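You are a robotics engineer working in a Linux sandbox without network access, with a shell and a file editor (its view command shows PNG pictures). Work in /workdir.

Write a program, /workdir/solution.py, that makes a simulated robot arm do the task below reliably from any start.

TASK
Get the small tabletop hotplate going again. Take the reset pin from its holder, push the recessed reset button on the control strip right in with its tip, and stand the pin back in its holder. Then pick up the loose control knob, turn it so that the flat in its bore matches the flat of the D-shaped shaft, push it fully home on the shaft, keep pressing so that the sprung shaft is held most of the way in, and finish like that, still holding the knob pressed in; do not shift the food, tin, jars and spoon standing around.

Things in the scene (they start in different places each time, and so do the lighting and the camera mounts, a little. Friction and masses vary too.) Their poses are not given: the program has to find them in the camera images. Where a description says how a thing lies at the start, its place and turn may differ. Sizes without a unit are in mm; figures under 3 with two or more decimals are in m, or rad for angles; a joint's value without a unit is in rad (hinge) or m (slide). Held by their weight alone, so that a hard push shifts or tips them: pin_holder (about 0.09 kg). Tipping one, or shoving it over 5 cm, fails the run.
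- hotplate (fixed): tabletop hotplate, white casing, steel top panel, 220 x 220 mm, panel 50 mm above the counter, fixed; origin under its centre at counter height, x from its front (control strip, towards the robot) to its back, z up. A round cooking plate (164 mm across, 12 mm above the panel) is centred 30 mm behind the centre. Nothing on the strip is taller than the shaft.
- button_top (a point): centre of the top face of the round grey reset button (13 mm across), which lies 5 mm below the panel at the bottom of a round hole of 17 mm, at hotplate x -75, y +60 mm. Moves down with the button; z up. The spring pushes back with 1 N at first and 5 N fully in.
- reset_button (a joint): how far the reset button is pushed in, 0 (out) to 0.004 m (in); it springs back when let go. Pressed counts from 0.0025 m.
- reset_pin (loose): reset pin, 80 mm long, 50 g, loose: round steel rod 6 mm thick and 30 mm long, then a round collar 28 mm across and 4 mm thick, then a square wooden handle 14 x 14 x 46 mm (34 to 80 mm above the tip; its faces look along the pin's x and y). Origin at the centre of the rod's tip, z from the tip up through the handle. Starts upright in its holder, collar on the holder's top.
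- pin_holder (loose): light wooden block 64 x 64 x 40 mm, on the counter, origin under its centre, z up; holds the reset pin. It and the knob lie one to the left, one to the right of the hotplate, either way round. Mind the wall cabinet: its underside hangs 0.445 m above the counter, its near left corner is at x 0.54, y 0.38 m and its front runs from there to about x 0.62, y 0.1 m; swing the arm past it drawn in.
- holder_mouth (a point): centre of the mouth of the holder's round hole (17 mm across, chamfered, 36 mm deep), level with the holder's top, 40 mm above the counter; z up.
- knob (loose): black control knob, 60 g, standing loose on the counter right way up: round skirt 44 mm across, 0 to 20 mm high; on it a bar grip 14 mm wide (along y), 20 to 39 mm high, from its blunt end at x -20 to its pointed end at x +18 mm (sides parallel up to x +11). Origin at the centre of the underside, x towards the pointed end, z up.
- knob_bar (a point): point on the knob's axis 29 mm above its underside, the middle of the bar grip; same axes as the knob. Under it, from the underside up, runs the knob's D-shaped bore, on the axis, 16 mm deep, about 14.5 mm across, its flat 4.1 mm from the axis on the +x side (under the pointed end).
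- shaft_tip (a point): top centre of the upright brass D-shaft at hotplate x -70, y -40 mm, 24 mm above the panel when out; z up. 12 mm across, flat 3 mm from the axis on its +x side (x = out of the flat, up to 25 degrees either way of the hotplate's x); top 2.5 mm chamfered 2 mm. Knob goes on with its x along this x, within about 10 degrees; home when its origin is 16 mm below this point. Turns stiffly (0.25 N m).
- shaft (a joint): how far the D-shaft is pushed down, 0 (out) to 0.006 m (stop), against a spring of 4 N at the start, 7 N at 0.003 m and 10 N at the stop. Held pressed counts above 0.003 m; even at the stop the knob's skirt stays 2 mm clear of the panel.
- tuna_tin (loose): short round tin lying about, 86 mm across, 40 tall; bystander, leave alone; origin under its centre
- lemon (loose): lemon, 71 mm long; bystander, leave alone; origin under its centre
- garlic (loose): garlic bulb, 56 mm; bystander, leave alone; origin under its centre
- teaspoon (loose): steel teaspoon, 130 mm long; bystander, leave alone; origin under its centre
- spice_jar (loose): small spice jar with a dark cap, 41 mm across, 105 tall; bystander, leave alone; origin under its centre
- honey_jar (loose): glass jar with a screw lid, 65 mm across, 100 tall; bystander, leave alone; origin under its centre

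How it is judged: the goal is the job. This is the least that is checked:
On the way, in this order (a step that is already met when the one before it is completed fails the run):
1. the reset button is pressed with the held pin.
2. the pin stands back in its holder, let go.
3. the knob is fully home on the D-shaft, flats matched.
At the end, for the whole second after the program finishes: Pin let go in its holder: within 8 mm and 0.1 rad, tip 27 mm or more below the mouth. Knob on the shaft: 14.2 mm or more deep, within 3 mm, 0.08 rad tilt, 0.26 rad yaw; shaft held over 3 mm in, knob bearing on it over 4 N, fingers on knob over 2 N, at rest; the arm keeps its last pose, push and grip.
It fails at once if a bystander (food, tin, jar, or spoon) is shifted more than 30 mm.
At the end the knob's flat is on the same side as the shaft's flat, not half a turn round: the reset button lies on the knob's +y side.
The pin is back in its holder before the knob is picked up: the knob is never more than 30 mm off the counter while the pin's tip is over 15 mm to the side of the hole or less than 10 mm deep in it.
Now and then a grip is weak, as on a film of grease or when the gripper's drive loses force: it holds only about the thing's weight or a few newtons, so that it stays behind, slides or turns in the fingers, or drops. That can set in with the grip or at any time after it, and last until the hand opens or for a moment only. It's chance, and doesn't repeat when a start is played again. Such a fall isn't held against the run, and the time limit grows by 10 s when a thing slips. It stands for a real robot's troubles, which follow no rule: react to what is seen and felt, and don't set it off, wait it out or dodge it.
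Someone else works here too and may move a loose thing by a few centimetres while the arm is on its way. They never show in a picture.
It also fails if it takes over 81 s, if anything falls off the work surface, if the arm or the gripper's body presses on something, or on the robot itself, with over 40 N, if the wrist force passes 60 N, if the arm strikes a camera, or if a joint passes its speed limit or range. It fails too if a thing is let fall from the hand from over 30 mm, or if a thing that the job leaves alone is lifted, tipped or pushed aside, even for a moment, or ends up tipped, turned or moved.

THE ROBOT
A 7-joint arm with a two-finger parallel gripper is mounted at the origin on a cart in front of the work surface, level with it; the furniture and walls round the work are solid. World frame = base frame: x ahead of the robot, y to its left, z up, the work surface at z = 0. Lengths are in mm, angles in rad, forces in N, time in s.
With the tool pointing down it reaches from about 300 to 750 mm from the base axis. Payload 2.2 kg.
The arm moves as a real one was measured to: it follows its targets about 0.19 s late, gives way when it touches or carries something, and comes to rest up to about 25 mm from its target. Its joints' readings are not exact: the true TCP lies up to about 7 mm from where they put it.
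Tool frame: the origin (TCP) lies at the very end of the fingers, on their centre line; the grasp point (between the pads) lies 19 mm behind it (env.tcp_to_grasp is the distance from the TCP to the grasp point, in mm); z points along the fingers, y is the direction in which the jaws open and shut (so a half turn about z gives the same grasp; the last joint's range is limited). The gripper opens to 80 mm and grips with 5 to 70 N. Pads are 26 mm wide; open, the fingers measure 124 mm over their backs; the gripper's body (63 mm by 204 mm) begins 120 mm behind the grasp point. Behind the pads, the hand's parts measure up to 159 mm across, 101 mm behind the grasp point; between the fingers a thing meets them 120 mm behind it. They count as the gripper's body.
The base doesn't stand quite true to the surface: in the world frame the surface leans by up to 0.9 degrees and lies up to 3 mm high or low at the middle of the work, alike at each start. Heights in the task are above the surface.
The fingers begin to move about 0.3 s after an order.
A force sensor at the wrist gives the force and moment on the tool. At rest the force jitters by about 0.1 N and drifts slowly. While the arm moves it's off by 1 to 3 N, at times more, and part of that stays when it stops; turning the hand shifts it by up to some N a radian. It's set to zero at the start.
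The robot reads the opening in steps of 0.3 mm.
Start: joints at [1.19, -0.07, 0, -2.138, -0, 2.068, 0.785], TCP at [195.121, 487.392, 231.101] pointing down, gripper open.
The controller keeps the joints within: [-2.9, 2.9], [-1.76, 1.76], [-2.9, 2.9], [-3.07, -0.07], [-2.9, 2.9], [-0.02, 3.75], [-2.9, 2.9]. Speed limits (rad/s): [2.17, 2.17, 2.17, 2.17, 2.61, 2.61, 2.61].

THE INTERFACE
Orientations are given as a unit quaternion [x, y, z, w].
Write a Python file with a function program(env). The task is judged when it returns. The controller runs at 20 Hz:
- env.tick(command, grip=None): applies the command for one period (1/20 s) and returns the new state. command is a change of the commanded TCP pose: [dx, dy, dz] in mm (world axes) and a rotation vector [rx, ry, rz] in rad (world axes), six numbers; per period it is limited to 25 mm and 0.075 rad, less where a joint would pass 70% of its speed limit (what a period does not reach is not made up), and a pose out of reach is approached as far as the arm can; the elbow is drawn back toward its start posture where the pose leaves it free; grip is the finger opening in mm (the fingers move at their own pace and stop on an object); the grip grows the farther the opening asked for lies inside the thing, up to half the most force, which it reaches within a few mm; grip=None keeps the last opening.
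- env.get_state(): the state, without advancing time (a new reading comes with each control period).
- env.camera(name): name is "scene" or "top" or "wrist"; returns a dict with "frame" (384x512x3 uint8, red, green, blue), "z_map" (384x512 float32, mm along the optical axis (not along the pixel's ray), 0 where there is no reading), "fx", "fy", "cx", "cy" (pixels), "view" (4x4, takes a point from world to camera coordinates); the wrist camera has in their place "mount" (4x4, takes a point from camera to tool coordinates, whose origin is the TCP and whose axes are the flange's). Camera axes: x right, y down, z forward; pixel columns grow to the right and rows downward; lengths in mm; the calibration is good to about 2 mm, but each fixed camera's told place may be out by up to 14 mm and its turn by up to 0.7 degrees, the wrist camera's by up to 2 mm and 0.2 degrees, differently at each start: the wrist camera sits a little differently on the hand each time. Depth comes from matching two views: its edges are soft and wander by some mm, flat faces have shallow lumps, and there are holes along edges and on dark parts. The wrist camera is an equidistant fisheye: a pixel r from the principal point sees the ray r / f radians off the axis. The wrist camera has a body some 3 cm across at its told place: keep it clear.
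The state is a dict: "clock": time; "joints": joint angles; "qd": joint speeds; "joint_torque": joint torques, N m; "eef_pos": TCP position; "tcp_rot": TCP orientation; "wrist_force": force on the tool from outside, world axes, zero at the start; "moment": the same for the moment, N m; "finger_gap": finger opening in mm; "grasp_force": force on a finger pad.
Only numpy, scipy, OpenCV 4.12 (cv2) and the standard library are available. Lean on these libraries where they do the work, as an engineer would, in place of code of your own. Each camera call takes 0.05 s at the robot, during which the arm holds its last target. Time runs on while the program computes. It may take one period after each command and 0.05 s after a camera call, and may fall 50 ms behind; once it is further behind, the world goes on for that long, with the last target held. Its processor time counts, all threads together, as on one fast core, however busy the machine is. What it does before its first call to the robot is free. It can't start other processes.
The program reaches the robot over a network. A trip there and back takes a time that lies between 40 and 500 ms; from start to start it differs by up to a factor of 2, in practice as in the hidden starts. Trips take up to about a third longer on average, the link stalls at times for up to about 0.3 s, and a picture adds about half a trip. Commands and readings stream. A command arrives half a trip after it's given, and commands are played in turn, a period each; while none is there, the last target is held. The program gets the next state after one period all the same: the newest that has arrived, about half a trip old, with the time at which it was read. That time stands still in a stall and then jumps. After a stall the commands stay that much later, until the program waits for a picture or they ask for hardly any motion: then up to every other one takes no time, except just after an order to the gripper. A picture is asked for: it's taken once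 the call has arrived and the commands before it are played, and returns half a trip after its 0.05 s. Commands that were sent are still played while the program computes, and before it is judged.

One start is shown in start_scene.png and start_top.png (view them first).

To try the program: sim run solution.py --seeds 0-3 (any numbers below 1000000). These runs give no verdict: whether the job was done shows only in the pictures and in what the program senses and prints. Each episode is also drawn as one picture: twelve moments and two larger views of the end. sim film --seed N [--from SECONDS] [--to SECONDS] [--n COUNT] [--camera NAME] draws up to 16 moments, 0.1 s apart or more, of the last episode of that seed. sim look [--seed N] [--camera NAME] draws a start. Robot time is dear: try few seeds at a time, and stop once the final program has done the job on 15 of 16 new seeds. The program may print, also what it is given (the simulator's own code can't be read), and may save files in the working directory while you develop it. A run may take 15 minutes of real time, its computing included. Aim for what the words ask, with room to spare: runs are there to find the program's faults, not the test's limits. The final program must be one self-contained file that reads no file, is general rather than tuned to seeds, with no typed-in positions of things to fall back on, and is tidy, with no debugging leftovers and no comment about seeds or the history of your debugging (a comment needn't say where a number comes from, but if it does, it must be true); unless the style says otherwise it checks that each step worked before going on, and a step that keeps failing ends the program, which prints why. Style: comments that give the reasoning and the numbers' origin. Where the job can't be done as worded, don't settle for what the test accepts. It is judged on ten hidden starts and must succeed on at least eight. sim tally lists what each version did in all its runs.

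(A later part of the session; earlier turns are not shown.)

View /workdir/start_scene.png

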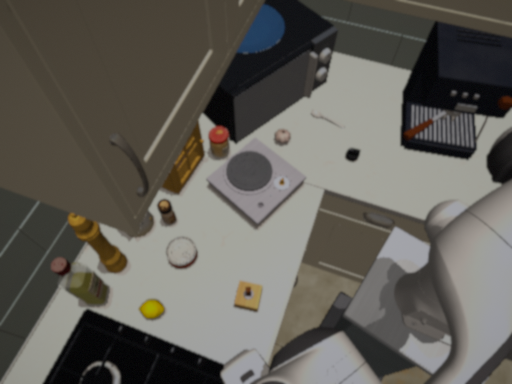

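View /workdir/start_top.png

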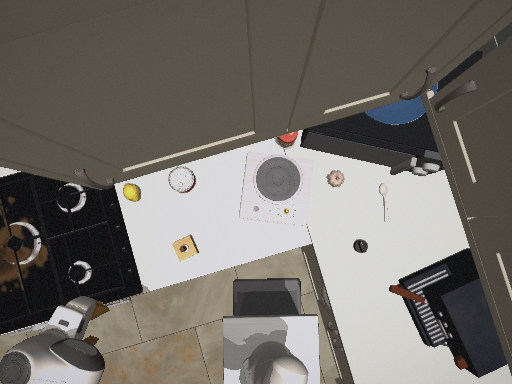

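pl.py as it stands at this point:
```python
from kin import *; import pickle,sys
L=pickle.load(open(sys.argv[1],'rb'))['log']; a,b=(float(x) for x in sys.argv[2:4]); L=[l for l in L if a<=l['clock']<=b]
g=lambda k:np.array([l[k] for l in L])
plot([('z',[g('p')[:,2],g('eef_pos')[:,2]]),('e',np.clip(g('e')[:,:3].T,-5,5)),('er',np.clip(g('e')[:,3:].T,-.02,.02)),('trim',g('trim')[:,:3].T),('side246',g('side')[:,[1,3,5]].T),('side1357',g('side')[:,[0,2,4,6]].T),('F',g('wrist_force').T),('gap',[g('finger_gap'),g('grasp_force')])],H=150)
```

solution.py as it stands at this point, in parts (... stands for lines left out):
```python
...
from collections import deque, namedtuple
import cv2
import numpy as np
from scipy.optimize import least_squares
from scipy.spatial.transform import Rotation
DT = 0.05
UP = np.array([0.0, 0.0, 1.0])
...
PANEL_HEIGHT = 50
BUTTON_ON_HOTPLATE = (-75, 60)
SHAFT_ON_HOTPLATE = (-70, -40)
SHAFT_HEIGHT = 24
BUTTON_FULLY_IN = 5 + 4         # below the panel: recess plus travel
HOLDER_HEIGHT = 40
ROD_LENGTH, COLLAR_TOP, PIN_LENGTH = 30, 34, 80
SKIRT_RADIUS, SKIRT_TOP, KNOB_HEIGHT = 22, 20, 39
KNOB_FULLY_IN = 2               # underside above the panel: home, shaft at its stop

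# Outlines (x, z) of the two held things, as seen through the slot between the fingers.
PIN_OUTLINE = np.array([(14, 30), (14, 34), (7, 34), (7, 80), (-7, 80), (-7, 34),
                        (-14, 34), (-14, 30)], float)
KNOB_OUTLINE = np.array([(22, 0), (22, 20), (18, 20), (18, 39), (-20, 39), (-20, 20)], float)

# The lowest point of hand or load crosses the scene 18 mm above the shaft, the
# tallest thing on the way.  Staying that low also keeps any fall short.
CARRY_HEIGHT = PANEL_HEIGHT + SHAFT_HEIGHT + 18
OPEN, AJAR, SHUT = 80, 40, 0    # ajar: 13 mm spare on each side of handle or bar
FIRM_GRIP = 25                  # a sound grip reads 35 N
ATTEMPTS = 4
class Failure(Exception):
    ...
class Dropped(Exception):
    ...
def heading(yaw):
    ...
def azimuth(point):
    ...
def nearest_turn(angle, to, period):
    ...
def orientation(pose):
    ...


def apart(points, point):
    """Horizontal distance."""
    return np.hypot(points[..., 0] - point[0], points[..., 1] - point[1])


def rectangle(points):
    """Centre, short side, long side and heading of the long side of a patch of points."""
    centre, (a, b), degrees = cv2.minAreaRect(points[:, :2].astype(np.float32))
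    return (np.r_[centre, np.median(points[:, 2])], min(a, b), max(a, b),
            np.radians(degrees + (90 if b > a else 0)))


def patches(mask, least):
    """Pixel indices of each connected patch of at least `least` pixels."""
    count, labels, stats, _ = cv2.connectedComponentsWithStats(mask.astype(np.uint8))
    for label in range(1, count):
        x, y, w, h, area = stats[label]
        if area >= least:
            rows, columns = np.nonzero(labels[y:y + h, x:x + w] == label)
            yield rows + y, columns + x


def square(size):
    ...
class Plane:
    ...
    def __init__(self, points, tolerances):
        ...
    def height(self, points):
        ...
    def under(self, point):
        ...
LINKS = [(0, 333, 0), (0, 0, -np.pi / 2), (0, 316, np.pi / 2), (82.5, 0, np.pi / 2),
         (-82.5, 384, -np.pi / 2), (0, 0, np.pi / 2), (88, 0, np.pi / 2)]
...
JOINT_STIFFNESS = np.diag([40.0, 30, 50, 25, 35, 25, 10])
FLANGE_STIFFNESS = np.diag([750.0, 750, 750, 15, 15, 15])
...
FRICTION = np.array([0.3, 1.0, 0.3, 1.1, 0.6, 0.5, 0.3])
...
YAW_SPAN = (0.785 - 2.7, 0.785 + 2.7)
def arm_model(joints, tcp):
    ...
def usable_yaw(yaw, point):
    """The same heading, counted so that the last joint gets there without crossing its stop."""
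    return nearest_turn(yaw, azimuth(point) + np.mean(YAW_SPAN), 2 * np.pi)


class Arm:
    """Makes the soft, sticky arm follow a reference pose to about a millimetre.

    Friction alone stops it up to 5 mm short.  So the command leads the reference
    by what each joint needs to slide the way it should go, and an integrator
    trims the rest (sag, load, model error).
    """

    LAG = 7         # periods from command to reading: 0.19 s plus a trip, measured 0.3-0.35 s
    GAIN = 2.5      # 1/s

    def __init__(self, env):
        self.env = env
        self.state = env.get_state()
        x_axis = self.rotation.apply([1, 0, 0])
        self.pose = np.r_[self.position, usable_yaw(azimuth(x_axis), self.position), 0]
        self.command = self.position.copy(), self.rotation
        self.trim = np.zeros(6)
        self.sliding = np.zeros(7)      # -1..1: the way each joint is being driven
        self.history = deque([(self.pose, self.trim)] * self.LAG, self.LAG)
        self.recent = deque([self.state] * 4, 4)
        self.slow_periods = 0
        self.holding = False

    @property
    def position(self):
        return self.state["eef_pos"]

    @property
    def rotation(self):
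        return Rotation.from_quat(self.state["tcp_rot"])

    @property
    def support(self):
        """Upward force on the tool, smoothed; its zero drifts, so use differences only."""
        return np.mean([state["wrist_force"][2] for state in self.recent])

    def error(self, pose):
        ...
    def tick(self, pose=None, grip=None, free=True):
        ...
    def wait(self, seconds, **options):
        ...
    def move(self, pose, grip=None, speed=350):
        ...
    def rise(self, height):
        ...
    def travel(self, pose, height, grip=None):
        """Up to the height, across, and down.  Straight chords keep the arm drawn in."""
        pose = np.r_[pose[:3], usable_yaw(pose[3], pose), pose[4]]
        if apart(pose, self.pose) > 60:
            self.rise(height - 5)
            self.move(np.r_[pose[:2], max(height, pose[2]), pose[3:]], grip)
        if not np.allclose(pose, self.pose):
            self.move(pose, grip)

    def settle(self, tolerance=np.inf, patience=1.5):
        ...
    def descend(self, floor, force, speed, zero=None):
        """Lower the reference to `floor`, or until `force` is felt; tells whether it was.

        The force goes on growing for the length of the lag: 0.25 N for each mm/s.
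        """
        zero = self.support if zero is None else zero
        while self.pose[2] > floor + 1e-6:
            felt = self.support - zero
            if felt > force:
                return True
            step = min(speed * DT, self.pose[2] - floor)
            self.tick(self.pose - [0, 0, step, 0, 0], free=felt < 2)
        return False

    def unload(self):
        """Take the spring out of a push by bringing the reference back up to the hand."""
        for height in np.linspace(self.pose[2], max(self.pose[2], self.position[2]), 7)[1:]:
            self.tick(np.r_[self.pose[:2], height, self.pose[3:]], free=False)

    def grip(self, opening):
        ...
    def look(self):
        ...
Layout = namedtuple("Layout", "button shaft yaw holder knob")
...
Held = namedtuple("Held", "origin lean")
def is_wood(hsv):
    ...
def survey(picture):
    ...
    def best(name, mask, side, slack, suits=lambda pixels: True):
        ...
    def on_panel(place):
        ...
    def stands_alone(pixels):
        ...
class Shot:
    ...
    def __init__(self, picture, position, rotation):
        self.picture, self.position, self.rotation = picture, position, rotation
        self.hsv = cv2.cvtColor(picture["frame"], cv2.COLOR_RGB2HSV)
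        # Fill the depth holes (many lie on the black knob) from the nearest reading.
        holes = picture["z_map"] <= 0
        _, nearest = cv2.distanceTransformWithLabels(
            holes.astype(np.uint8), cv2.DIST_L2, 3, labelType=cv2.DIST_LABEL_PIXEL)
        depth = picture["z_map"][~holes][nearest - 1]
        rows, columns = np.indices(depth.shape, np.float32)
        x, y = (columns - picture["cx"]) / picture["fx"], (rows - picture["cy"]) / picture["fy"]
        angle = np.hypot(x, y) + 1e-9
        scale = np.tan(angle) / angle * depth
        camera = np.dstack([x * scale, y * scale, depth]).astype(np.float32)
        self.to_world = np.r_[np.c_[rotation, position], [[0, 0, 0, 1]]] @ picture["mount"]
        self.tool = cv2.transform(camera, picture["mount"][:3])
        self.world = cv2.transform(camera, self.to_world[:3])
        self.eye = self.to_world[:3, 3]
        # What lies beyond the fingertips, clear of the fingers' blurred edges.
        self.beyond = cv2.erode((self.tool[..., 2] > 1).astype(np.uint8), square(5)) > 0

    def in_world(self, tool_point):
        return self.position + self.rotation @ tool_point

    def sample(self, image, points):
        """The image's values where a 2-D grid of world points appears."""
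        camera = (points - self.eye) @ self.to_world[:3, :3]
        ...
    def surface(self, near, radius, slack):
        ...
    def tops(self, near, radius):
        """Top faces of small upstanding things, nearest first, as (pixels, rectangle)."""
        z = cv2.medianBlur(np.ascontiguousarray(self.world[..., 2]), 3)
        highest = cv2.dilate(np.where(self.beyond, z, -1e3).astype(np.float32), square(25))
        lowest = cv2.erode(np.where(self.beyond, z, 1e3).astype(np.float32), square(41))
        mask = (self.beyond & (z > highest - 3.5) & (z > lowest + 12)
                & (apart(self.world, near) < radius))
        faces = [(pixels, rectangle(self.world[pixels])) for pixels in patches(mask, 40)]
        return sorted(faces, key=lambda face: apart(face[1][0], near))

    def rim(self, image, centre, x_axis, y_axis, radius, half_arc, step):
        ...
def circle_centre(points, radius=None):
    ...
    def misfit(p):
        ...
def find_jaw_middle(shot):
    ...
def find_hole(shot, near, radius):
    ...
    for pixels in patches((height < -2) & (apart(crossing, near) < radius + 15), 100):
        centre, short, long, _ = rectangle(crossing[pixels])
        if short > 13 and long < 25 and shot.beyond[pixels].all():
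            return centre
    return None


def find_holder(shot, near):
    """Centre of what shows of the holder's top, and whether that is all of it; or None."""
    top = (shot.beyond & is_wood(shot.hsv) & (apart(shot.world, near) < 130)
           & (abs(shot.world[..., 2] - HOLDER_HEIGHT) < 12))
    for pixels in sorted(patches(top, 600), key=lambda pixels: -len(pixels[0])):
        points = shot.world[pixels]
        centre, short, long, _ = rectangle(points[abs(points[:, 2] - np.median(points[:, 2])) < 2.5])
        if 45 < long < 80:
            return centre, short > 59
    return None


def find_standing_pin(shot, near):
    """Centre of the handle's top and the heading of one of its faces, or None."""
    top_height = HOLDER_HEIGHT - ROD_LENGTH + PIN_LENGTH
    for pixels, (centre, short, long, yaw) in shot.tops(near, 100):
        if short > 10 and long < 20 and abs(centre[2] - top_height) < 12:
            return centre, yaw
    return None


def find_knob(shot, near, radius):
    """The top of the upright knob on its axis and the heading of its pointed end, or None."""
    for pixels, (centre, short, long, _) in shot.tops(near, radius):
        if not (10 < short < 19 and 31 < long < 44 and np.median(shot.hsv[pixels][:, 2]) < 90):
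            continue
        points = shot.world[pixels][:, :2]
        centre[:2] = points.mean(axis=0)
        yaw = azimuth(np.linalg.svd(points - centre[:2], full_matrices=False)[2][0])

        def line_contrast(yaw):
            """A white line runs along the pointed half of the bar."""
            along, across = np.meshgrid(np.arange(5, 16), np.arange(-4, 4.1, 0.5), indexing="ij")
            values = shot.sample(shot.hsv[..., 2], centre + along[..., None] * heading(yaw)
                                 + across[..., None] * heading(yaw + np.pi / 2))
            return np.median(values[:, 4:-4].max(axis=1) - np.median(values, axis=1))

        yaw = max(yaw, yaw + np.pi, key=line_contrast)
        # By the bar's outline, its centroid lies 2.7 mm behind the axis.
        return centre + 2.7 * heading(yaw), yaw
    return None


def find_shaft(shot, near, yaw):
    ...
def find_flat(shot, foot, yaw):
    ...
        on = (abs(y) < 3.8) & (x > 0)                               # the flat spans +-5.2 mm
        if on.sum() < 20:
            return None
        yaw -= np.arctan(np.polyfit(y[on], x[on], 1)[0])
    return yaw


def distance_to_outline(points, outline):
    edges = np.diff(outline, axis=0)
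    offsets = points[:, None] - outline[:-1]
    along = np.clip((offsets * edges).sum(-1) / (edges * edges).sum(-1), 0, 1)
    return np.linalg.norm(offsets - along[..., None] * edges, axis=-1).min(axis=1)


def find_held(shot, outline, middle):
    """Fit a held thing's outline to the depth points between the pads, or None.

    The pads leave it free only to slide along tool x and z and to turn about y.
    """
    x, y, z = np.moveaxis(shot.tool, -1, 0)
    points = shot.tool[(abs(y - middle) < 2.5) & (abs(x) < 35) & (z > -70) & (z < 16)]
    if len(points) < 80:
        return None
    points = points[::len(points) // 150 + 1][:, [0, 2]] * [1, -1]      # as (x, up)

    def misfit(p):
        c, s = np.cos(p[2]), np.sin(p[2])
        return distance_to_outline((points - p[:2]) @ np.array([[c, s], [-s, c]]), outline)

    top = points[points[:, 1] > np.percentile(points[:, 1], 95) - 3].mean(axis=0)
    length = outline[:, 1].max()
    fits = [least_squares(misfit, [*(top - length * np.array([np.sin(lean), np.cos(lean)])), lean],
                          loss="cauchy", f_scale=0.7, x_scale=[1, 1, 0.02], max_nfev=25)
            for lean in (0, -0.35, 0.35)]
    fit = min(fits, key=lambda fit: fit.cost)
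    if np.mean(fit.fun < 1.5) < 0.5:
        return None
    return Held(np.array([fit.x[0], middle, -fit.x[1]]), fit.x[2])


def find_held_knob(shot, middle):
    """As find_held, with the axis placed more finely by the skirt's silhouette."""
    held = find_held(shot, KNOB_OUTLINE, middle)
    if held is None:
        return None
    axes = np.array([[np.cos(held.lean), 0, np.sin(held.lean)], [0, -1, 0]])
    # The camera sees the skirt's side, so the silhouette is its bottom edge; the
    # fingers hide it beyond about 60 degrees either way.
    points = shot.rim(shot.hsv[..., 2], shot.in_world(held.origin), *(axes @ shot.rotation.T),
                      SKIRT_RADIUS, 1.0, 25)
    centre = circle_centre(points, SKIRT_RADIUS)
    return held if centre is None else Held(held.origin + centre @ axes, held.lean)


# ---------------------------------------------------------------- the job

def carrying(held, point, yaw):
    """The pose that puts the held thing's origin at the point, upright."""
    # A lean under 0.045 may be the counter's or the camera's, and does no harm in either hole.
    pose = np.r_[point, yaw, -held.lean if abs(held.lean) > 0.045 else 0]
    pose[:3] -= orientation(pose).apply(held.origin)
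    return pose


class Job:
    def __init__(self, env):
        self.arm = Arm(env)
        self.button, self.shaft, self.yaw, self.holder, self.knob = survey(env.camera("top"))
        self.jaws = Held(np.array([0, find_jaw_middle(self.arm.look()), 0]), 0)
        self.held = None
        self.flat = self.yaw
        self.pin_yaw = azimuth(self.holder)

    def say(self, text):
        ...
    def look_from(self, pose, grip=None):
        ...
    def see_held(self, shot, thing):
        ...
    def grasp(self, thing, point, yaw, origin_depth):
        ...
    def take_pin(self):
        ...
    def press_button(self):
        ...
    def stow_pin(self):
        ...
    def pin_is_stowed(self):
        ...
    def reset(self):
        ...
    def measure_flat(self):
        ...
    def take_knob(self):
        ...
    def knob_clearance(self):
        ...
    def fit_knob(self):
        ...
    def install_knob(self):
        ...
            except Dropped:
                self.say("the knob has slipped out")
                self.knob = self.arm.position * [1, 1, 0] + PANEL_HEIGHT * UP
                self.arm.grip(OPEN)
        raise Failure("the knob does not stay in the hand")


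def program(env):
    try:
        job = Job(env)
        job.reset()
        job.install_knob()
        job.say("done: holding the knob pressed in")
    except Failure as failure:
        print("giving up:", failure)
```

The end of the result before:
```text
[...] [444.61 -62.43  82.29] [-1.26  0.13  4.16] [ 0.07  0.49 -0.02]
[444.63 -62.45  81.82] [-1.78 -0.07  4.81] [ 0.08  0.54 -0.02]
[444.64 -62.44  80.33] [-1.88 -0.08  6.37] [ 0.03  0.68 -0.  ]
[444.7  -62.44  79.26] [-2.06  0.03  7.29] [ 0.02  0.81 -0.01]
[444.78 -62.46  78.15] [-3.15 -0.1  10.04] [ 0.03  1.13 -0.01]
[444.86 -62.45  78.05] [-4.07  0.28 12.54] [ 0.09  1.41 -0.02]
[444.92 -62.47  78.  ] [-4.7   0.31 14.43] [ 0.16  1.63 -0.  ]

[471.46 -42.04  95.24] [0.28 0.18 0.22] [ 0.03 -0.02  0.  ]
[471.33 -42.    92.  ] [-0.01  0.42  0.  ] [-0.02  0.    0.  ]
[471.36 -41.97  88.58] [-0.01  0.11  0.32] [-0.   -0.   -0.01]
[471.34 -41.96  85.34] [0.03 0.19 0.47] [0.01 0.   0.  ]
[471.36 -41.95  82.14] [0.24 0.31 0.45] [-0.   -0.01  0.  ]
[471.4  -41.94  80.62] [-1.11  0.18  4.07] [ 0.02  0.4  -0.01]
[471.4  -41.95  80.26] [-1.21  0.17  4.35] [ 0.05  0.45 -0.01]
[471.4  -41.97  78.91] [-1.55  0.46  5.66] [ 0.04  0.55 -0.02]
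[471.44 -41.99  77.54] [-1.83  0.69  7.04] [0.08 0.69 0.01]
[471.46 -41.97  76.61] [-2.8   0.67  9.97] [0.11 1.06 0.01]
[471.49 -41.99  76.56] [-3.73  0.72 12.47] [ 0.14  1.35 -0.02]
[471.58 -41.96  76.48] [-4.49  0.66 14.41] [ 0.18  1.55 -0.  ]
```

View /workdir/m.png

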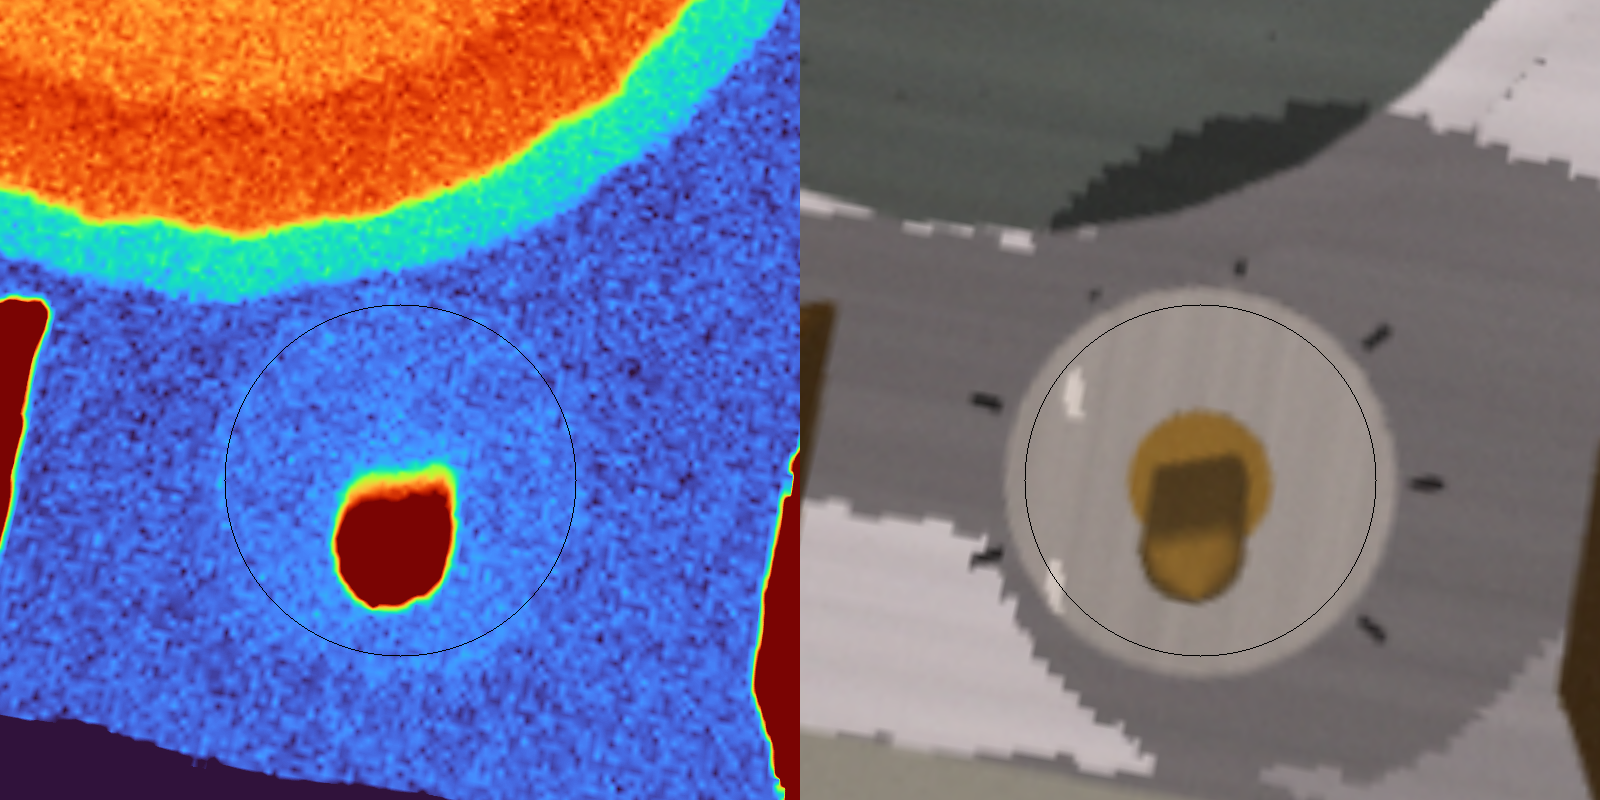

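```bash
cd /workdir; python3 pl.py data/r_217152555.pkl 0 60
```

View /workdir/m.png

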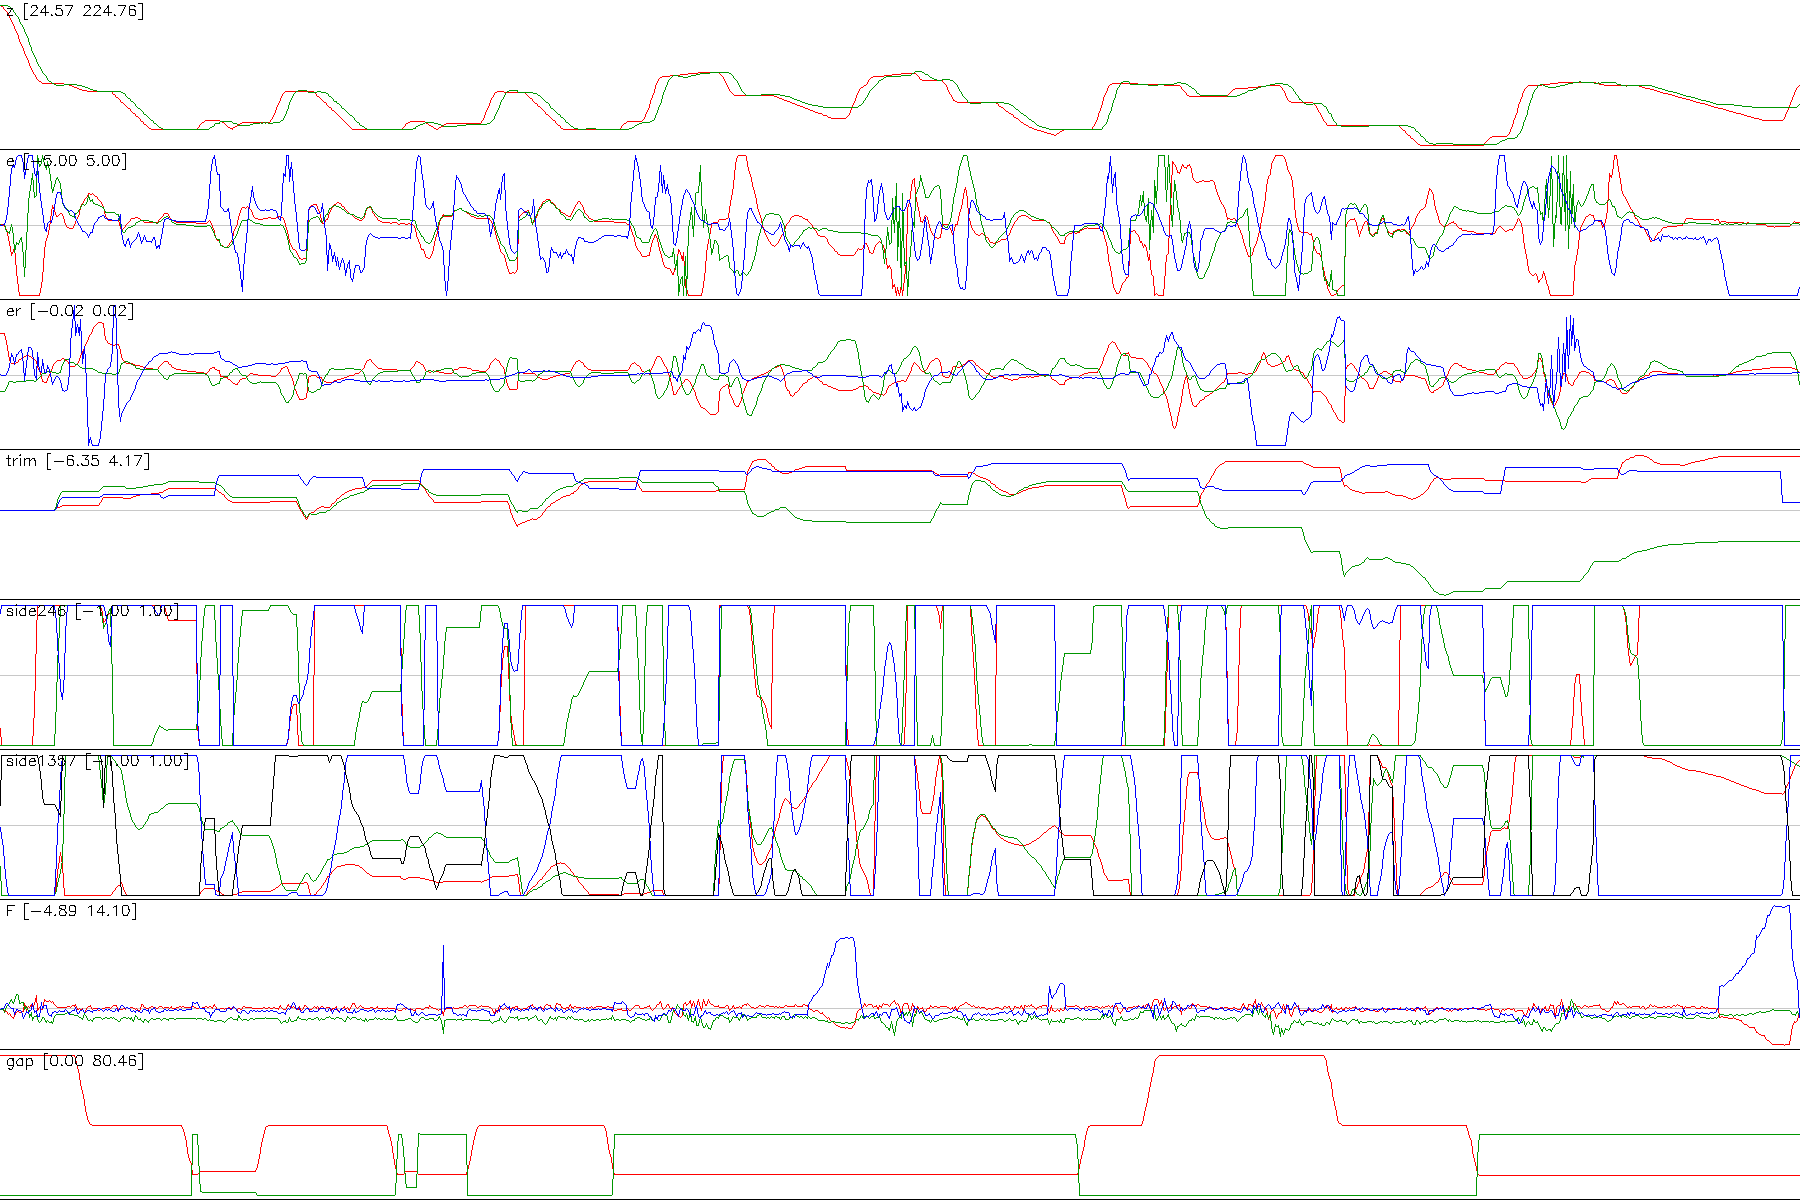

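```bash
cd /workdir; python3 - <<'E'
s=open('solution.py').read()
def rep(a,b):
    global s
    assert s.count(a)==1,(s.count(a),a); s=s.replace(a,b)
def between(a,b,new):
    global s
    i=s.index(a); j=s.index(b,i); s=s[:i]+new+s[j:]
rep('''KNOB_FULLY_IN = 2               # underside above the panel: home, shaft at its stop
''','''# The knob's underside is 8 mm above the panel when home, so below 5 mm it holds
# the shaft over half-way in.  (Measured: it meets a hard stop at 4 mm.)
KNOB_PRESSED = 5
''')
between('PIN_OUTLINE =','KNOB_OUTLINE','''PIN_OUTLINE = np.array([(3, 0), (3, 30), (14, 30), (14, 34), (7, 34), (7, 80), (-7, 80), (-7, 34),
                        (-14, 34), (-14, 30)], float)
''')
between('    @property\n    def support','    def error','''    @property
    def force(self):
        """Force on the tool, smoothed; its zero drifts, so use differences only."""
        return np.mean([state["wrist_force"] for state in self.recent], axis=0)

''')
rep("if apart(pose, self.pose) > 60:","if apart(pose, self.pose) > 60 or abs(pose[4] - self.pose[4]) > 0.3:")
between('        zero = self.support if','    def unload','''        zero = self.force if zero is None else zero
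        while self.pose[2] > floor + 1e-6:
            felt = self.force - zero
            if felt[2] > force:
                return True
            # Pushed down, the arm also strains outward by a third of the force.  Giving
            # way sideways (2 mm/s for each N) relieves that and lets chamfers guide.
            touching = felt[2] > 2
            aside = 2 * DT * felt[:2] * touching
            step = min(speed * DT, self.pose[2] - floor)
            self.tick(self.pose + np.r_[aside, -step, 0, 0], free=not touching)
        return False

    def push(self, force, speed, stroke):
        """Press down to about the force; returns the force that it comes to."""
        zero = self.force
        self.descend(self.pose[2] - stroke, force - 0.25 * speed, speed)
        self.wait(0.5, free=False)
        return (self.force - zero)[2]

''')
between('        for height in np.linspace(self.pose[2], max','    def grip','''        start, end = self.pose, np.r_[self.position, self.pose[3:]]
        for t in np.linspace(0, 1, 7)[1:]:
            self.tick(start + t * (end - start), free=False)

''')
rep("bringing the reference back up to the hand","bringing the reference back to the hand")
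between('        # What lies beyond the fingertips','    def in_world','''        # All but the fingers (26 mm wide), their blurred edges and the hand behind them.
        x, _, z = np.moveaxis(self.tool, -1, 0)
        hand = (z < -60) | ((z < 1) & (abs(x) < 24))
        self.scene = cv2.dilate(hand.astype(np.uint8), square(5)) == 0

''')
s=s.replace('.beyond','.scene')
between('def find_holder','def find_standing_pin','''def find_holder(shot, near):
    """What shows of the holder's top, as a rectangle, or None."""
    top = (shot.scene & is_wood(shot.hsv) & (apart(shot.world, near) < 130)
           & (abs(shot.world[..., 2] - HOLDER_HEIGHT) < 12))
    for pixels in sorted(patches(top, 600), key=lambda pixels: -len(pixels[0])):
        points = shot.world[pixels]
        face = rectangle(points[abs(points[:, 2] - np.median(points[:, 2])) < 2.5])
        if 45 < face.long < 80 and face.short > 20:
            return face
    return None


''')
between('def rectangle','def patches','''Rectangle = namedtuple("Rectangle", "centre short long yaw")


def rectangle(points):
    """The least level rectangle round a patch of points; yaw is that of its long side."""
    centre, (a, b), degrees = cv2.minAreaRect(points[:, :2].astype(np.float32))
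    return Rectangle(np.r_[centre, np.median(points[:, 2])], min(a, b), max(a, b),
                     np.radians(degrees + (90 if b > a else 0)))


''')
rep("apart(face[1][0], near)","apart(face[1].centre, near)")
rep('''def find_knob(''','''def find_fallen_pin(shot, near, holder):
    """Middle of the handle of a pin that lies or leans, and its axis (tip to handle); or None."""
    brown = (shot.scene & (shot.hsv[..., 0] < 17) & (shot.hsv[..., 1] > 95)
             & (apart(shot.world, near) < 250) & (abs(shot.world[..., 2] - 50) < 58))
    block = find_holder(shot, holder)
    if block:       # in shadow the holder has the colour of the handle in the light
        offset = shot.world - block.centre
        brown &= ~((abs(offset @ heading(block.yaw)) < 36) & (offset[..., 2] < 3)
                   & (abs(offset @ heading(block.yaw + np.pi / 2)) < 36))
    for pixels in patches(cv2.erode(brown.astype(np.uint8), square(3)), 120):
        points = shot.world[pixels].astype(float)
        mean = points.mean(axis=0)
        axes = np.linalg.svd(points - mean, full_matrices=False)[2]
        low, high = np.percentile((points - mean) @ axes.T, [1, 99], axis=0)
        if not (34 < high[0] - low[0] < 54 and 7 < high[1] - low[1] < 22):
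            continue
        # The points lie on the faces towards the camera, some 6 mm from the axis.
        axis, sight = axes[0], mean - shot.eye
        sight -= axis * (axis @ sight)
        middle = mean + axis * (low[0] + high[0]) / 2 + 6 * sight / np.linalg.norm(sight)
        # The collar stands proud of the handle at the end towards the tip.
        offset = shot.world[shot.scene & (apart(shot.world, middle) < 40)] - middle
        along = offset @ axis
        radial = offset - along[:, None] * axis
        proud = (radial[:, 2] > 0) & (abs(np.linalg.norm(radial, axis=1) - 12) < 3.5)
        ahead, behind = (np.sum(proud & (abs(along - end) < 6)) for end in (25, -25))
        if max(ahead, behind) > 20:
            return middle, axis if behind > ahead else -axis
    return None


def find_knob(''')
between('def distance_to_outline','    if held is None:\n        return None\n    axes','''def distance_to_outline(points, outline):
    edges = np.diff(outline, axis=0)
    offsets = points[..., None, :] - outline[:-1]
    along = np.clip((offsets * edges).sum(-1) / (edges * edges).sum(-1), 0, 1)
    return np.linalg.norm(offsets - along[..., None] * edges, axis=-1).min(axis=-1)


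def find_held(shot, outline, expected):
    """Fit a held thing's outline to the depth points between the pads, or None.

    The pads leave it free only to slide along tool x and z and to turn about y.
    """
    x, y, z = np.moveaxis(shot.tool, -1, 0)
    middle = expected.origin[1]
    # What the thing rests on or hangs over is mostly 18 mm or more below the fingertips.
    points = shot.tool[(abs(y - middle) < 2.5) & (abs(x) < 35) & (z > -70)
                       & (shot.world[..., 2] > shot.position[2] - 18)]
    if len(points) < 80:
        return None
    points = points[::len(points) // 150 + 1][:, [0, 2]] * [1, -1]      # as (x, up)
    origin = expected.origin[[0, 2]] * [1, -1]

    def in_thing(points, lean):
        return points @ np.array([[np.cos(lean), np.sin(lean)], [-np.sin(lean), np.cos(lean)]])

    def misfit(p):
        return distance_to_outline(in_thing(points - p[:2], p[2]), outline)

    # Coarse search first: the thing turned about the TCP, then slid.
    slides = np.mgrid[-8:9:4, -32:9:4].reshape(2, -1).T
    starts = []
    for turn in np.linspace(-0.6, 0.6, 9):
        origins, lean = in_thing(origin, -turn) + slides, expected.lean + turn
        distances = distance_to_outline(in_thing(points[::3] - origins[:, None], lean), outline)
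        costs = np.minimum(distances, 5).sum(axis=1)
        starts.append((costs.min(), *origins[costs.argmin()], lean))
    fit = min((least_squares(misfit, start[1:], loss="cauchy", f_scale=0.7, x_scale=[1, 1, 0.02],
                             max_nfev=25) for start in sorted(starts)[:2]), key=lambda fit: fit.cost)
    if np.mean(fit.fun < 1.5) < 0.5:
        return None
    return Held(np.array([fit.x[0], middle, -fit.x[1]]), fit.x[2])


def find_held_knob(shot, expected):
    """As find_held, with the axis placed more finely by the skirt's silhouette."""
    held = find_held(shot, KNOB_OUTLINE, expected)
''')
between('class Job:','def program','''def within_span(yaw, point):
    return YAW_SPAN[0] < usable_yaw(yaw, point) - azimuth(point) < YAW_SPAN[1]


class Job:
    # A slanting hand must lie to the side, at this angle to the line from the base:
    # further in the arm folds up, further out it meets the jars and the cabinet.
    SIDEWAYS = np.radians(105)

    def __init__(self, env):
        self.arm = Arm(env)
        self.button, self.shaft, self.yaw, self.holder, self.knob = survey(env.camera("top"))
        self.jaws = Held(np.array([0, find_jaw_middle(self.arm.look()), 0]), 0)
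        self.held = None
        self.flat = self.yaw
        self.pin_yaw = azimuth(self.holder)

    def say(self, text):
        print(f"{self.arm.state['clock']:5.1f} s  {text}")

    def look_from(self, pose, grip=None):
        """Go there with the hand or its load at carrying height, and take a picture."""
        load = -orientation(pose).apply(self.held.origin)[2] if self.arm.holding else 0
        # An empty hand must also clear the standing pin, 90 mm tall.
        self.arm.travel(pose, CARRY_HEIGHT + max(load, 18), grip)
        self.arm.settle()
        return self.arm.look()

    def see_held(self, shot, thing):
        """Update how the thing sits in the fingers: it may have slid or turned."""
        if thing == "pin":
            held = find_held(shot, PIN_OUTLINE, self.held)
        else:
            held = find_held_knob(shot, self.held)
        self.held = held or self.held
        return held is not None

    def close_on(self, pose):
        """From just above, lower the hand to the pose and grip; tells whether it holds something."""
        arm = self.arm
        pose = np.r_[pose[:3], usable_yaw(pose[3], pose), pose[4]]
        arm.move(np.r_[pose[:2], arm.pose[2], pose[3:]])
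        if not arm.descend(pose[2], 5, 45):
            arm.settle(1.5, 0.6)
            arm.grip(SHUT)
        return arm.holding

    def let_go(self, height):
        self.arm.unload()
        self.arm.grip(AJAR)
        self.arm.rise(height)

    def grasp(self, thing, pose, expected, slack=3):
        """Grip and try the grip; on failure the hand is left ajar above the thing.

        The trial lift is 12 mm, so a thing that slips out drops harmlessly back.
        """
        arm, above = self.arm, self.arm.pose[2]
        self.held = Held(expected.origin + self.jaws.origin, expected.lean)
        if self.close_on(pose):
            try:
                arm.rise(pose[2] + 12)
                arm.wait(0.4)
                if (self.see_held(arm.look(), thing) and arm.state["grasp_force"] > FIRM_GRIP
                        and abs(self.held.origin[2] - expected.origin[2]) < slack
                        and abs(self.held.lean - expected.lean) < slack / 25):
                    return True
                arm.descend(pose[2], 3, 20)
                arm.wait(0.3, free=False)
            except Dropped:
                pass
        self.say(f"no sound grip on the {thing}")
        self.let_go(above)
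        return False

    def turn_round(self, point, yaw, turn):
        """Turn a thing where it lies, gripping it from straight above at the point."""
        arm = self.arm
        # Either half turn grips alike; take the one that keeps the last joint off its stops.
        yaw = nearest_turn(yaw + turn / 2, azimuth(point) + np.mean(YAW_SPAN), np.pi) - turn / 2
        pose = carrying(self.jaws, point, yaw)
        arm.travel(pose + [0, 0, 35, 0, 0], CARRY_HEIGHT + 18, AJAR)
        arm.settle(3)
        if self.close_on(pose):
            try:
                arm.rise(pose[2] + 12)
                arm.move(arm.pose + [0, 0, 0, turn, 0])
                arm.descend(pose[2] + 1, 3, 30)
                arm.wait(0.3, free=False)
            except Dropped:
                pass
        self.let_go(pose[2] + 45)

    def take_pin(self):
        """Grip the handle with the fingertips 2 mm above the collar, which then stops any sliding.

        Tells whether the pin was in its holder to be taken.
        """
        pose = np.r_[self.holder[:2], 112, self.pin_yaw, 0]
        aimed, misses = None, 0
        for _ in range(3 * ATTEMPTS):
            shot = self.look_from(pose, OPEN if aimed is None else AJAR)
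            found = find_standing_pin(shot, pose)
            if found is None:
                # Moved behind a finger, or fallen?  Look once more, from further back.
                aimed, misses = None, misses + 1
                holder = find_holder(shot, pose)
                if misses > 1 or (holder and holder.short > 59):
                    return False
                back = (holder.centre if holder else pose[:3]) - 25 * heading(pose[3])
                pose = np.r_[back[:2], 125, pose[3:]]
                continue
            top, yaw = found
            self.holder = top * [1, 1, 0]
            self.pin_yaw = nearest_turn(yaw, azimuth(top) if aimed is None else pose[3], np.pi / 2)
            # Go down only when two looks agree: someone may have moved it meanwhile.
            if aimed is not None and apart(top, aimed) < 4:
                depth = COLLAR_TOP + 2
                grip = carrying(self.jaws, top - (PIN_LENGTH - depth) * UP, self.pin_yaw)
                if self.grasp("pin", grip, Held(depth * UP, 0)):
                    return True
            aimed, pose = top, carrying(self.jaws, top + 10 * UP, self.pin_yaw)
        raise Failure("could not get hold of the pin")

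    def take_fallen_pin(self, near):
        """Grip a lying pin with the hand slanting 45 degrees over the handle's end.

        Slanting the hand 45 degrees the other way then stands the pin upright.
        """
        arm, misses = self.arm, 0
        for _ in range(2 * ATTEMPTS):
            # From behind the place, so that the fingers hide none of it.
            yaw = arm.pose[3] if not misses and within_span(arm.pose[3], near) else azimuth(near)
            view = near - (30 + 30 * misses) * heading(yaw)
            shot = self.look_from(np.r_[view[:2], 135 + 30 * misses, yaw, 0], OPEN)
            found = find_fallen_pin(shot, near, self.holder)
            if found is None:
                misses += 1
                if misses > 2:
                    raise Failure("cannot find the fallen pin")
                continue
            (near, axis), misses = found, 0
            tilt, towards = np.arccos(axis[2]), azimuth(axis)
            # The hand may lie over the middle of the counter, but not out past its ends.
            turns = [nearest_turn(azimuth(near) + side * self.SIDEWAYS - towards, 0, 2 * np.pi)
                     for side in (1, -1) if side * near[1] < 200]
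            turn = min(turns, key=abs)
            if tilt > 1 and abs(turn) > 0.5:
                self.say("turning the fallen pin round")
                self.turn_round(near - 6 * UP, towards, turn)
                continue
            # The TCP goes on the axis 50 mm from the tip: the fingers' corners
            # then clear both the collar and the counter.
            slant = min(tilt / 2, np.pi / 4)
            pose = np.r_[near - 7 * axis + UP, towards + np.pi, -slant]
            lean = slant - tilt
            arm.travel(pose + [0, 0, 35, 0, 0], pose[2] + 60, AJAR)
            arm.settle(2)
            if self.grasp("pin", pose, Held(50 * np.array([-np.sin(lean), 0, np.cos(lean)]), lean), 10):
                return
        raise Failure("could not get hold of the fallen pin")

    def pin_heading(self, point, yaw):
        """The tool's yaw for standing the pin at a point: `yaw`, unless the hand must slant."""
        return azimuth(point) + self.SIDEWAYS if self.held.lean < -0.5 else yaw

    def press_button(self):
        arm = self.arm
        for _ in range(ATTEMPTS):
            yaw = self.pin_heading(self.button, self.yaw)
            # From 15 mm short of the hole and this high, the collar does not hide it.
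            view = np.r_[self.button[:2], CARRY_HEIGHT] - 15 * heading(yaw)
            shot = self.look_from(carrying(self.held, view, yaw))
            mouth = find_hole(shot, self.button, 35)
            if mouth is None or not self.see_held(shot, "pin"):
                self.say("cannot make out the button or the pin")
                continue
            self.shaft = self.shaft + mouth - self.button
            self.button = mouth
            arm.travel(carrying(self.held, mouth + 8 * UP, yaw), 0)
            arm.settle(2)
            # Twice the spring's 5 N is sure to reach the stop.  The stroke allows
            # for the 17 mm to go, the arm's give and the pin sliding in the fingers.
            force, shot = arm.push(11, 18, 60), arm.look()
            seen, panel = self.see_held(shot, "pin"), shot.surface(mouth, 45, 6)
            depth = -panel.height(shot.in_world(self.held.origin)) if seen and panel else 0
            self.say(f"pin tip {depth:.1f} mm below the panel with {force:.1f} N")
            self.pressed = depth > BUTTON_FULLY_IN - 1.5 and force > 6
            arm.move(np.r_[arm.position + 25 * UP, arm.pose[3:]])
            if self.pressed:
                return
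        raise Failure("could not press the reset button")

    def stow_pin(self):
        arm = self.arm
        for _ in range(ATTEMPTS + 2):
            yaw = self.pin_heading(self.holder, self.pin_yaw)
            view = np.r_[self.holder[:2], CARRY_HEIGHT - 10] - 20 * heading(yaw)
            shot = self.look_from(carrying(self.held, view, yaw))
            holder = find_holder(shot, self.holder)
            mouth = find_hole(shot, holder.centre, 25) if holder else None
            if mouth is None or not self.see_held(shot, "pin"):
                self.say("cannot make out the holder's hole or the pin")
                # If it was moved towards the robot it is behind the fingers: back off.
                self.holder = (holder.centre if holder else self.holder) - 25 * heading(yaw)
                continue
            self.holder = mouth
            arm.travel(carrying(self.held, mouth + 8 * UP, yaw), 0)
            arm.settle(2)
            # Briskly until the collar is 3 mm above the holder, then gently until it lands.
            seated, zero = arm.pose[2] - 8 - ROD_LENGTH, arm.force
            if not arm.descend(seated + 3, 4, 35):
                arm.descend(seated - 25, 2.5, 15, zero)
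            arm.unload()
            shot = arm.look()
            self.see_held(shot, "pin")
            depth = mouth[2] - shot.in_world(self.held.origin)[2]
            self.say(f"pin tip {depth:.1f} mm deep in the holder")
            # Is the holder still there?  With the fingers hiding up to half of
            # it, what shows is centred up to 20 mm from the hole.
            holder = find_holder(shot, mouth)
            if abs(depth - ROD_LENGTH) < 4 and holder and apart(holder.centre, mouth) < 30:
                arm.grip(AJAR)
                arm.rise(112)
                return
            arm.rise(arm.position[2] + max(depth, 0) + 15)
        raise Failure("could not put the pin back")

    def pin_is_stowed(self):
        shot = self.look_from(np.r_[self.holder[:2], 112, self.pin_yaw, 0], OPEN)
        pin, holder = find_standing_pin(shot, self.holder), find_holder(shot, self.holder)
        return bool(pin and holder and apart(pin[0], holder.centre) < 10
                    and abs(pin[0][2] - holder.centre[2] - (PIN_LENGTH - ROD_LENGTH)) < 3)

    def reset(self):
        lost_at = self.holder
        for _ in range(ATTEMPTS):
            try:
                # A pin lost over the holder may well have dropped back into it.
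                if apart(lost_at, self.holder) > 50 or not self.take_pin():
                    self.take_fallen_pin(lost_at)
                self.say("pin in hand")
                if not self.pressed:
                    self.press_button()
                self.stow_pin()
                lost_at = self.holder
            except Dropped:
                self.say("the pin has slipped out")
                lost_at = self.arm.position
                self.arm.move(np.r_[lost_at[:2], max(lost_at[2], 112), self.arm.pose[3:]], OPEN)
            if self.pressed and apart(lost_at, self.holder) < 50 and self.pin_is_stowed():
                self.say("pin stands in its holder")
                return
        raise Failure("the pin does not stay in the hand or in its holder")

    def measure_flat(self):
        """Look at the flat with the hand empty: the knob would hide it from all useful angles."""
        for _ in range(ATTEMPTS):
            # 15 mm past the shaft the camera is 80 mm out from the flat and sees it well.
            view = self.shaft + (SHAFT_HEIGHT + 25) * UP + 15 * heading(self.yaw)
            shots = [self.look_from(np.r_[view, self.yaw, 0], OPEN)]
            foot = find_shaft(shots[0], self.shaft, self.yaw)
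            if foot is None:
                continue
            self.shaft = foot
            # One picture is good to about 2.5 degrees, so take the median of five.
            shots += [self.arm.look() for _ in range(4)]
            yaws = [find_flat(shot, foot, self.yaw) for shot in shots]
            yaws = [yaw for yaw in yaws if yaw is not None and abs(yaw - self.yaw) < 0.65]
            if len(yaws) >= 3:
                self.flat = np.median(yaws)
                self.say(f"flat at {np.degrees(self.flat - self.yaw):.0f} degrees to the hotplate")
                return
        raise Failure("cannot make out the shaft's flat")

    def take_knob(self):
        """Grip the bar, tool x along the knob's x, fingertips 1.5 mm above the skirt."""
        pose = np.r_[self.knob[:2], self.knob[2] + 85, azimuth(self.knob), 0]
        aimed, misses = None, 0
        for _ in range(3 * ATTEMPTS):
            found = find_knob(self.look_from(pose, OPEN if aimed is None else AJAR), pose, 200)
            if found is None:
                # Moved behind a finger?  Look from higher up and further back.
                aimed, misses = None, misses + 1
                if misses > 3:
                    raise Failure("cannot find the knob standing upright")
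                pose = np.r_[pose[:3] - 30 * heading(pose[3]), pose[3:]]
                pose[2] = min(pose[2] + 40, 190)
                continue
            top, yaw = found
            self.knob = top - KNOB_HEIGHT * UP
            depth = SKIRT_TOP + 1.5
            if not within_span(yaw, top):
                self.say("turning the knob to where the wrist can follow it")
                self.turn_round(self.knob + depth * UP, yaw, 1.3)
                aimed, pose = None, self.arm.pose
                continue
            # Go down only when two looks agree, as for the pin.
            if (aimed is not None and apart(top, aimed) < 4
                    and abs(nearest_turn(yaw - pose[3], 0, 2 * np.pi)) < 0.2):
                if self.grasp("knob", carrying(self.jaws, self.knob + depth * UP, yaw), Held(depth * UP, 0)):
                    return
            aimed, pose = top, carrying(self.jaws, top + 10 * UP, yaw)
        raise Failure("could not get hold of the knob")

    def press_knob(self):
        """Push the knob down; returns the height of its underside above the panel, as seen."""
        # The shaft's stop is met at 10 N.  Some 3 N more keep it there even if
        # the fingers later slide the 1.5 mm down onto the skirt.
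        force, shot = self.arm.push(13.5, 14, 75), self.arm.look()
        seen, panel = self.see_held(shot, "knob"), shot.surface(self.shaft, 50, 6)
        height = panel.height(shot.in_world(self.held.origin)) if seen and panel else SHAFT_HEIGHT
        self.say(f"knob {height:.1f} mm above the panel with {force:.1f} N")
        return height if force > 9 else max(height, KNOB_PRESSED)

    def fit_knob(self):
        arm = self.arm
        # Should it not go on, try either side of the measured flat (it has 10 degrees of play).
        for turn in (0, 0, 0.15, -0.15, 0):
            yaw = self.flat + turn
            # 32 mm short of the shaft, the skirt leaves it in full view.
            view = self.shaft + (SHAFT_HEIGHT + 15) * UP - 32 * heading(yaw)
            shot = self.look_from(carrying(self.held, view, yaw))
            foot = find_shaft(shot, self.shaft, yaw)
            if foot is None or not self.see_held(shot, "knob"):
                self.say("cannot make out the shaft or the knob")
                continue
            self.shaft = foot
            # Bore and chamfer forgive about 3 mm.  The run-in of 10 mm lets the
            # joints change to their downward slide before the knob touches.
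            arm.travel(carrying(self.held, foot + (SHAFT_HEIGHT + 10) * UP, yaw), 0)
            arm.settle(1)
            height = self.press_knob()
            if height < KNOB_PRESSED and arm.state["grasp_force"] < FIRM_GRIP:
                self.say("the grip has gone weak: gripping anew")
                # The shaft holds the knob meanwhile, and lifts it by its 4 mm of travel.
                arm.move(np.r_[arm.position + 7 * UP, arm.pose[3:]])
                arm.grip(AJAR)
                arm.grip(SHUT)
                height = self.press_knob()
            if height < KNOB_PRESSED:
                return
            arm.move(np.r_[arm.position + (SHAFT_HEIGHT + 12 - height) * UP, arm.pose[3:]])
        raise Failure("the knob does not go home on the shaft")

    def install_knob(self):
        self.measure_flat()
        for _ in range(ATTEMPTS):
            try:
                self.take_knob()
                self.say("knob in hand")
                self.fit_knob()
                return
            except Dropped:
                self.say("the knob has slipped out")
                # It may lie on the hotplate now, so look for it from that much higher.
                self.knob = np.r_[self.arm.position[:2], PANEL_HEIGHT]
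        raise Failure("the knob does not stay in the hand")


''')
rep("        self.held = None\n","        self.held = None\n        self.pressed = False\n")
open('solution.py','w').write(s)
w=open('wrap.py').read()
w=w.replace("    if w:","    q=np.array([l['joints'] for l in _L]); print('q',q.min(0).round(2),q.max(0).round(2))\n    if w:")
open('wrap.py','w').write(w)
E
cat > inj_stop.py <<'E'
_ik=Job.install_knob
def _x(s):
    _ik(s); a=s.arm; f0=a.force.copy(); print('end',a.position.round(2),f0.round(1))
    for d in ([-6,0,0],[6,0,0],[0,6,0],[0,-12,0],[0,6,0],[0,0,-14],[0,0,14]):
        for i in range(10): a.tick(a.pose+np.r_[d,0,0]/10,free=False)
        a.wait(.6,free=False); print(d,a.position.round(2),a.force.round(1))
Job.install_knob=_x
E
cat > inj.py <<'E'
_st={'n':0,'armed':None}
_say=Job.say
def _s(s,t):
    _say(s,t)
    if t.startswith(TRIG) and _st['armed'] is None: _st['armed']=len(_L)+int(DELAY*20)
Job.say=_s
def _inject(g):
    a=_st['armed']
    if a is not None and a<=len(_L)<a+4: return 16
    if a is not None and len(_L)==a+4: return 0
    return g
E
cat solution.py wrap.py inj_stop.py > x.py; sim run x.py --seeds 5
(cat solution.py wrap.py; echo "TRIG='pin in hand';DELAY=1.0"; cat inj.py) > x.py; sim run x.py --seeds 6
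```

```text
seed 5: ran (58.03 s)
  peaks (forces smoothed over 0.04 s; joint_speed as a share of its limit): {'wrist_N': 24.85, 'joint_speed': 0.51}
  printed:
          held 4 True [ 0.   0.4 35.9] -0.033 35.1
     10.5 s  pin in hand
          held 5 True [ 0.8  0.4 35.8] -0.045 35.1
          held 6 True [-0.7  0.4 35.6] -0.022 35.3
     18.2 s  pin tip 9.7 mm below the panel with 11.2 N
          held 7 True [-0.5  0.4 35.7] -0.022 35.3
          held 8 True [ 0.1  0.4 35.7] -0.033 35.3
     25.5 s  pin tip 30.2 mm deep in the holder
     28.2 s  pin stands in its holder
          flat -8.4      flat -9.4      flat -8.2      flat -12.8      flat -10.2 31.4 s  flat at -4 degrees to the hotplate
          held 17 True [-1.2  0.3 21.7] -0.009 35.0
     40.3 s  knob in hand
          held 18 True [-1.3  0.2 21.8] -0.019 35.0
          held 19 True [-1.5  0.3 21.7] -0.002 35.3
     48.9 s  knob 3.8 mm above the panel with 15.1 N
    end [465.23  25.2   76.28] [-1.9 -1.6 14.7]
    [-6, 0, 0] [464.81  25.18  76.39] [ 1.3 -1.6 11.2]
    [6, 0, 0] [465.1   25.19  76.38] [-0.4 -1.4 11.7]
    [0, 6, 0] [465.1   25.43  76.36] [-0.4 -4.5 11.8]
    [0, -12, 0] [465.12  24.92  76.36] [-0.5  1.2 11.1]
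    [0, 6, 0] [465.12  25.18  76.37] [-0.5 -2.1 11.5]
    [0, 0, -14] [465.43  25.23  75.95] [-4.9 -2.6 23.8]
    [0, 0, 14] [465.26  25.2   76.24] [-0.2 -2.2 11.6]
     56.6 s  done: holding the knob pressed in
    q [-0.51 -0.66 -0.57 -2.83 -0.29  2.07  0.4 ] [ 1.19  0.22  0.36 -2.14  0.06  2.61  2.34]
    /workdir/data/r_217739319.pkl
seed 5 drawn, picture: /workdir/pics/film_9_5.png
1 run
seed 6: stopped at 0.17 s: the program stopped with an error, or used up its computing time (0.17 s)
  peaks (forces smoothed over 0.04 s; joint_speed as a share of its limit): {'wrist_N': 0.04, 'joint_speed': 0.0}
  printed:
    Traceback (most recent call last):
      File "/workdir/x.py", line 1070, in program
        q=np.array([l['joints'] for l in _L]); print('q',q.min(0).round(2),q.max(0).round(2))
                                                         ~~~~~^^^
    ValueError: zero-size array to reduction operation minimum which has no identity
    giving up: the top camera does not show the holder
1 run
```

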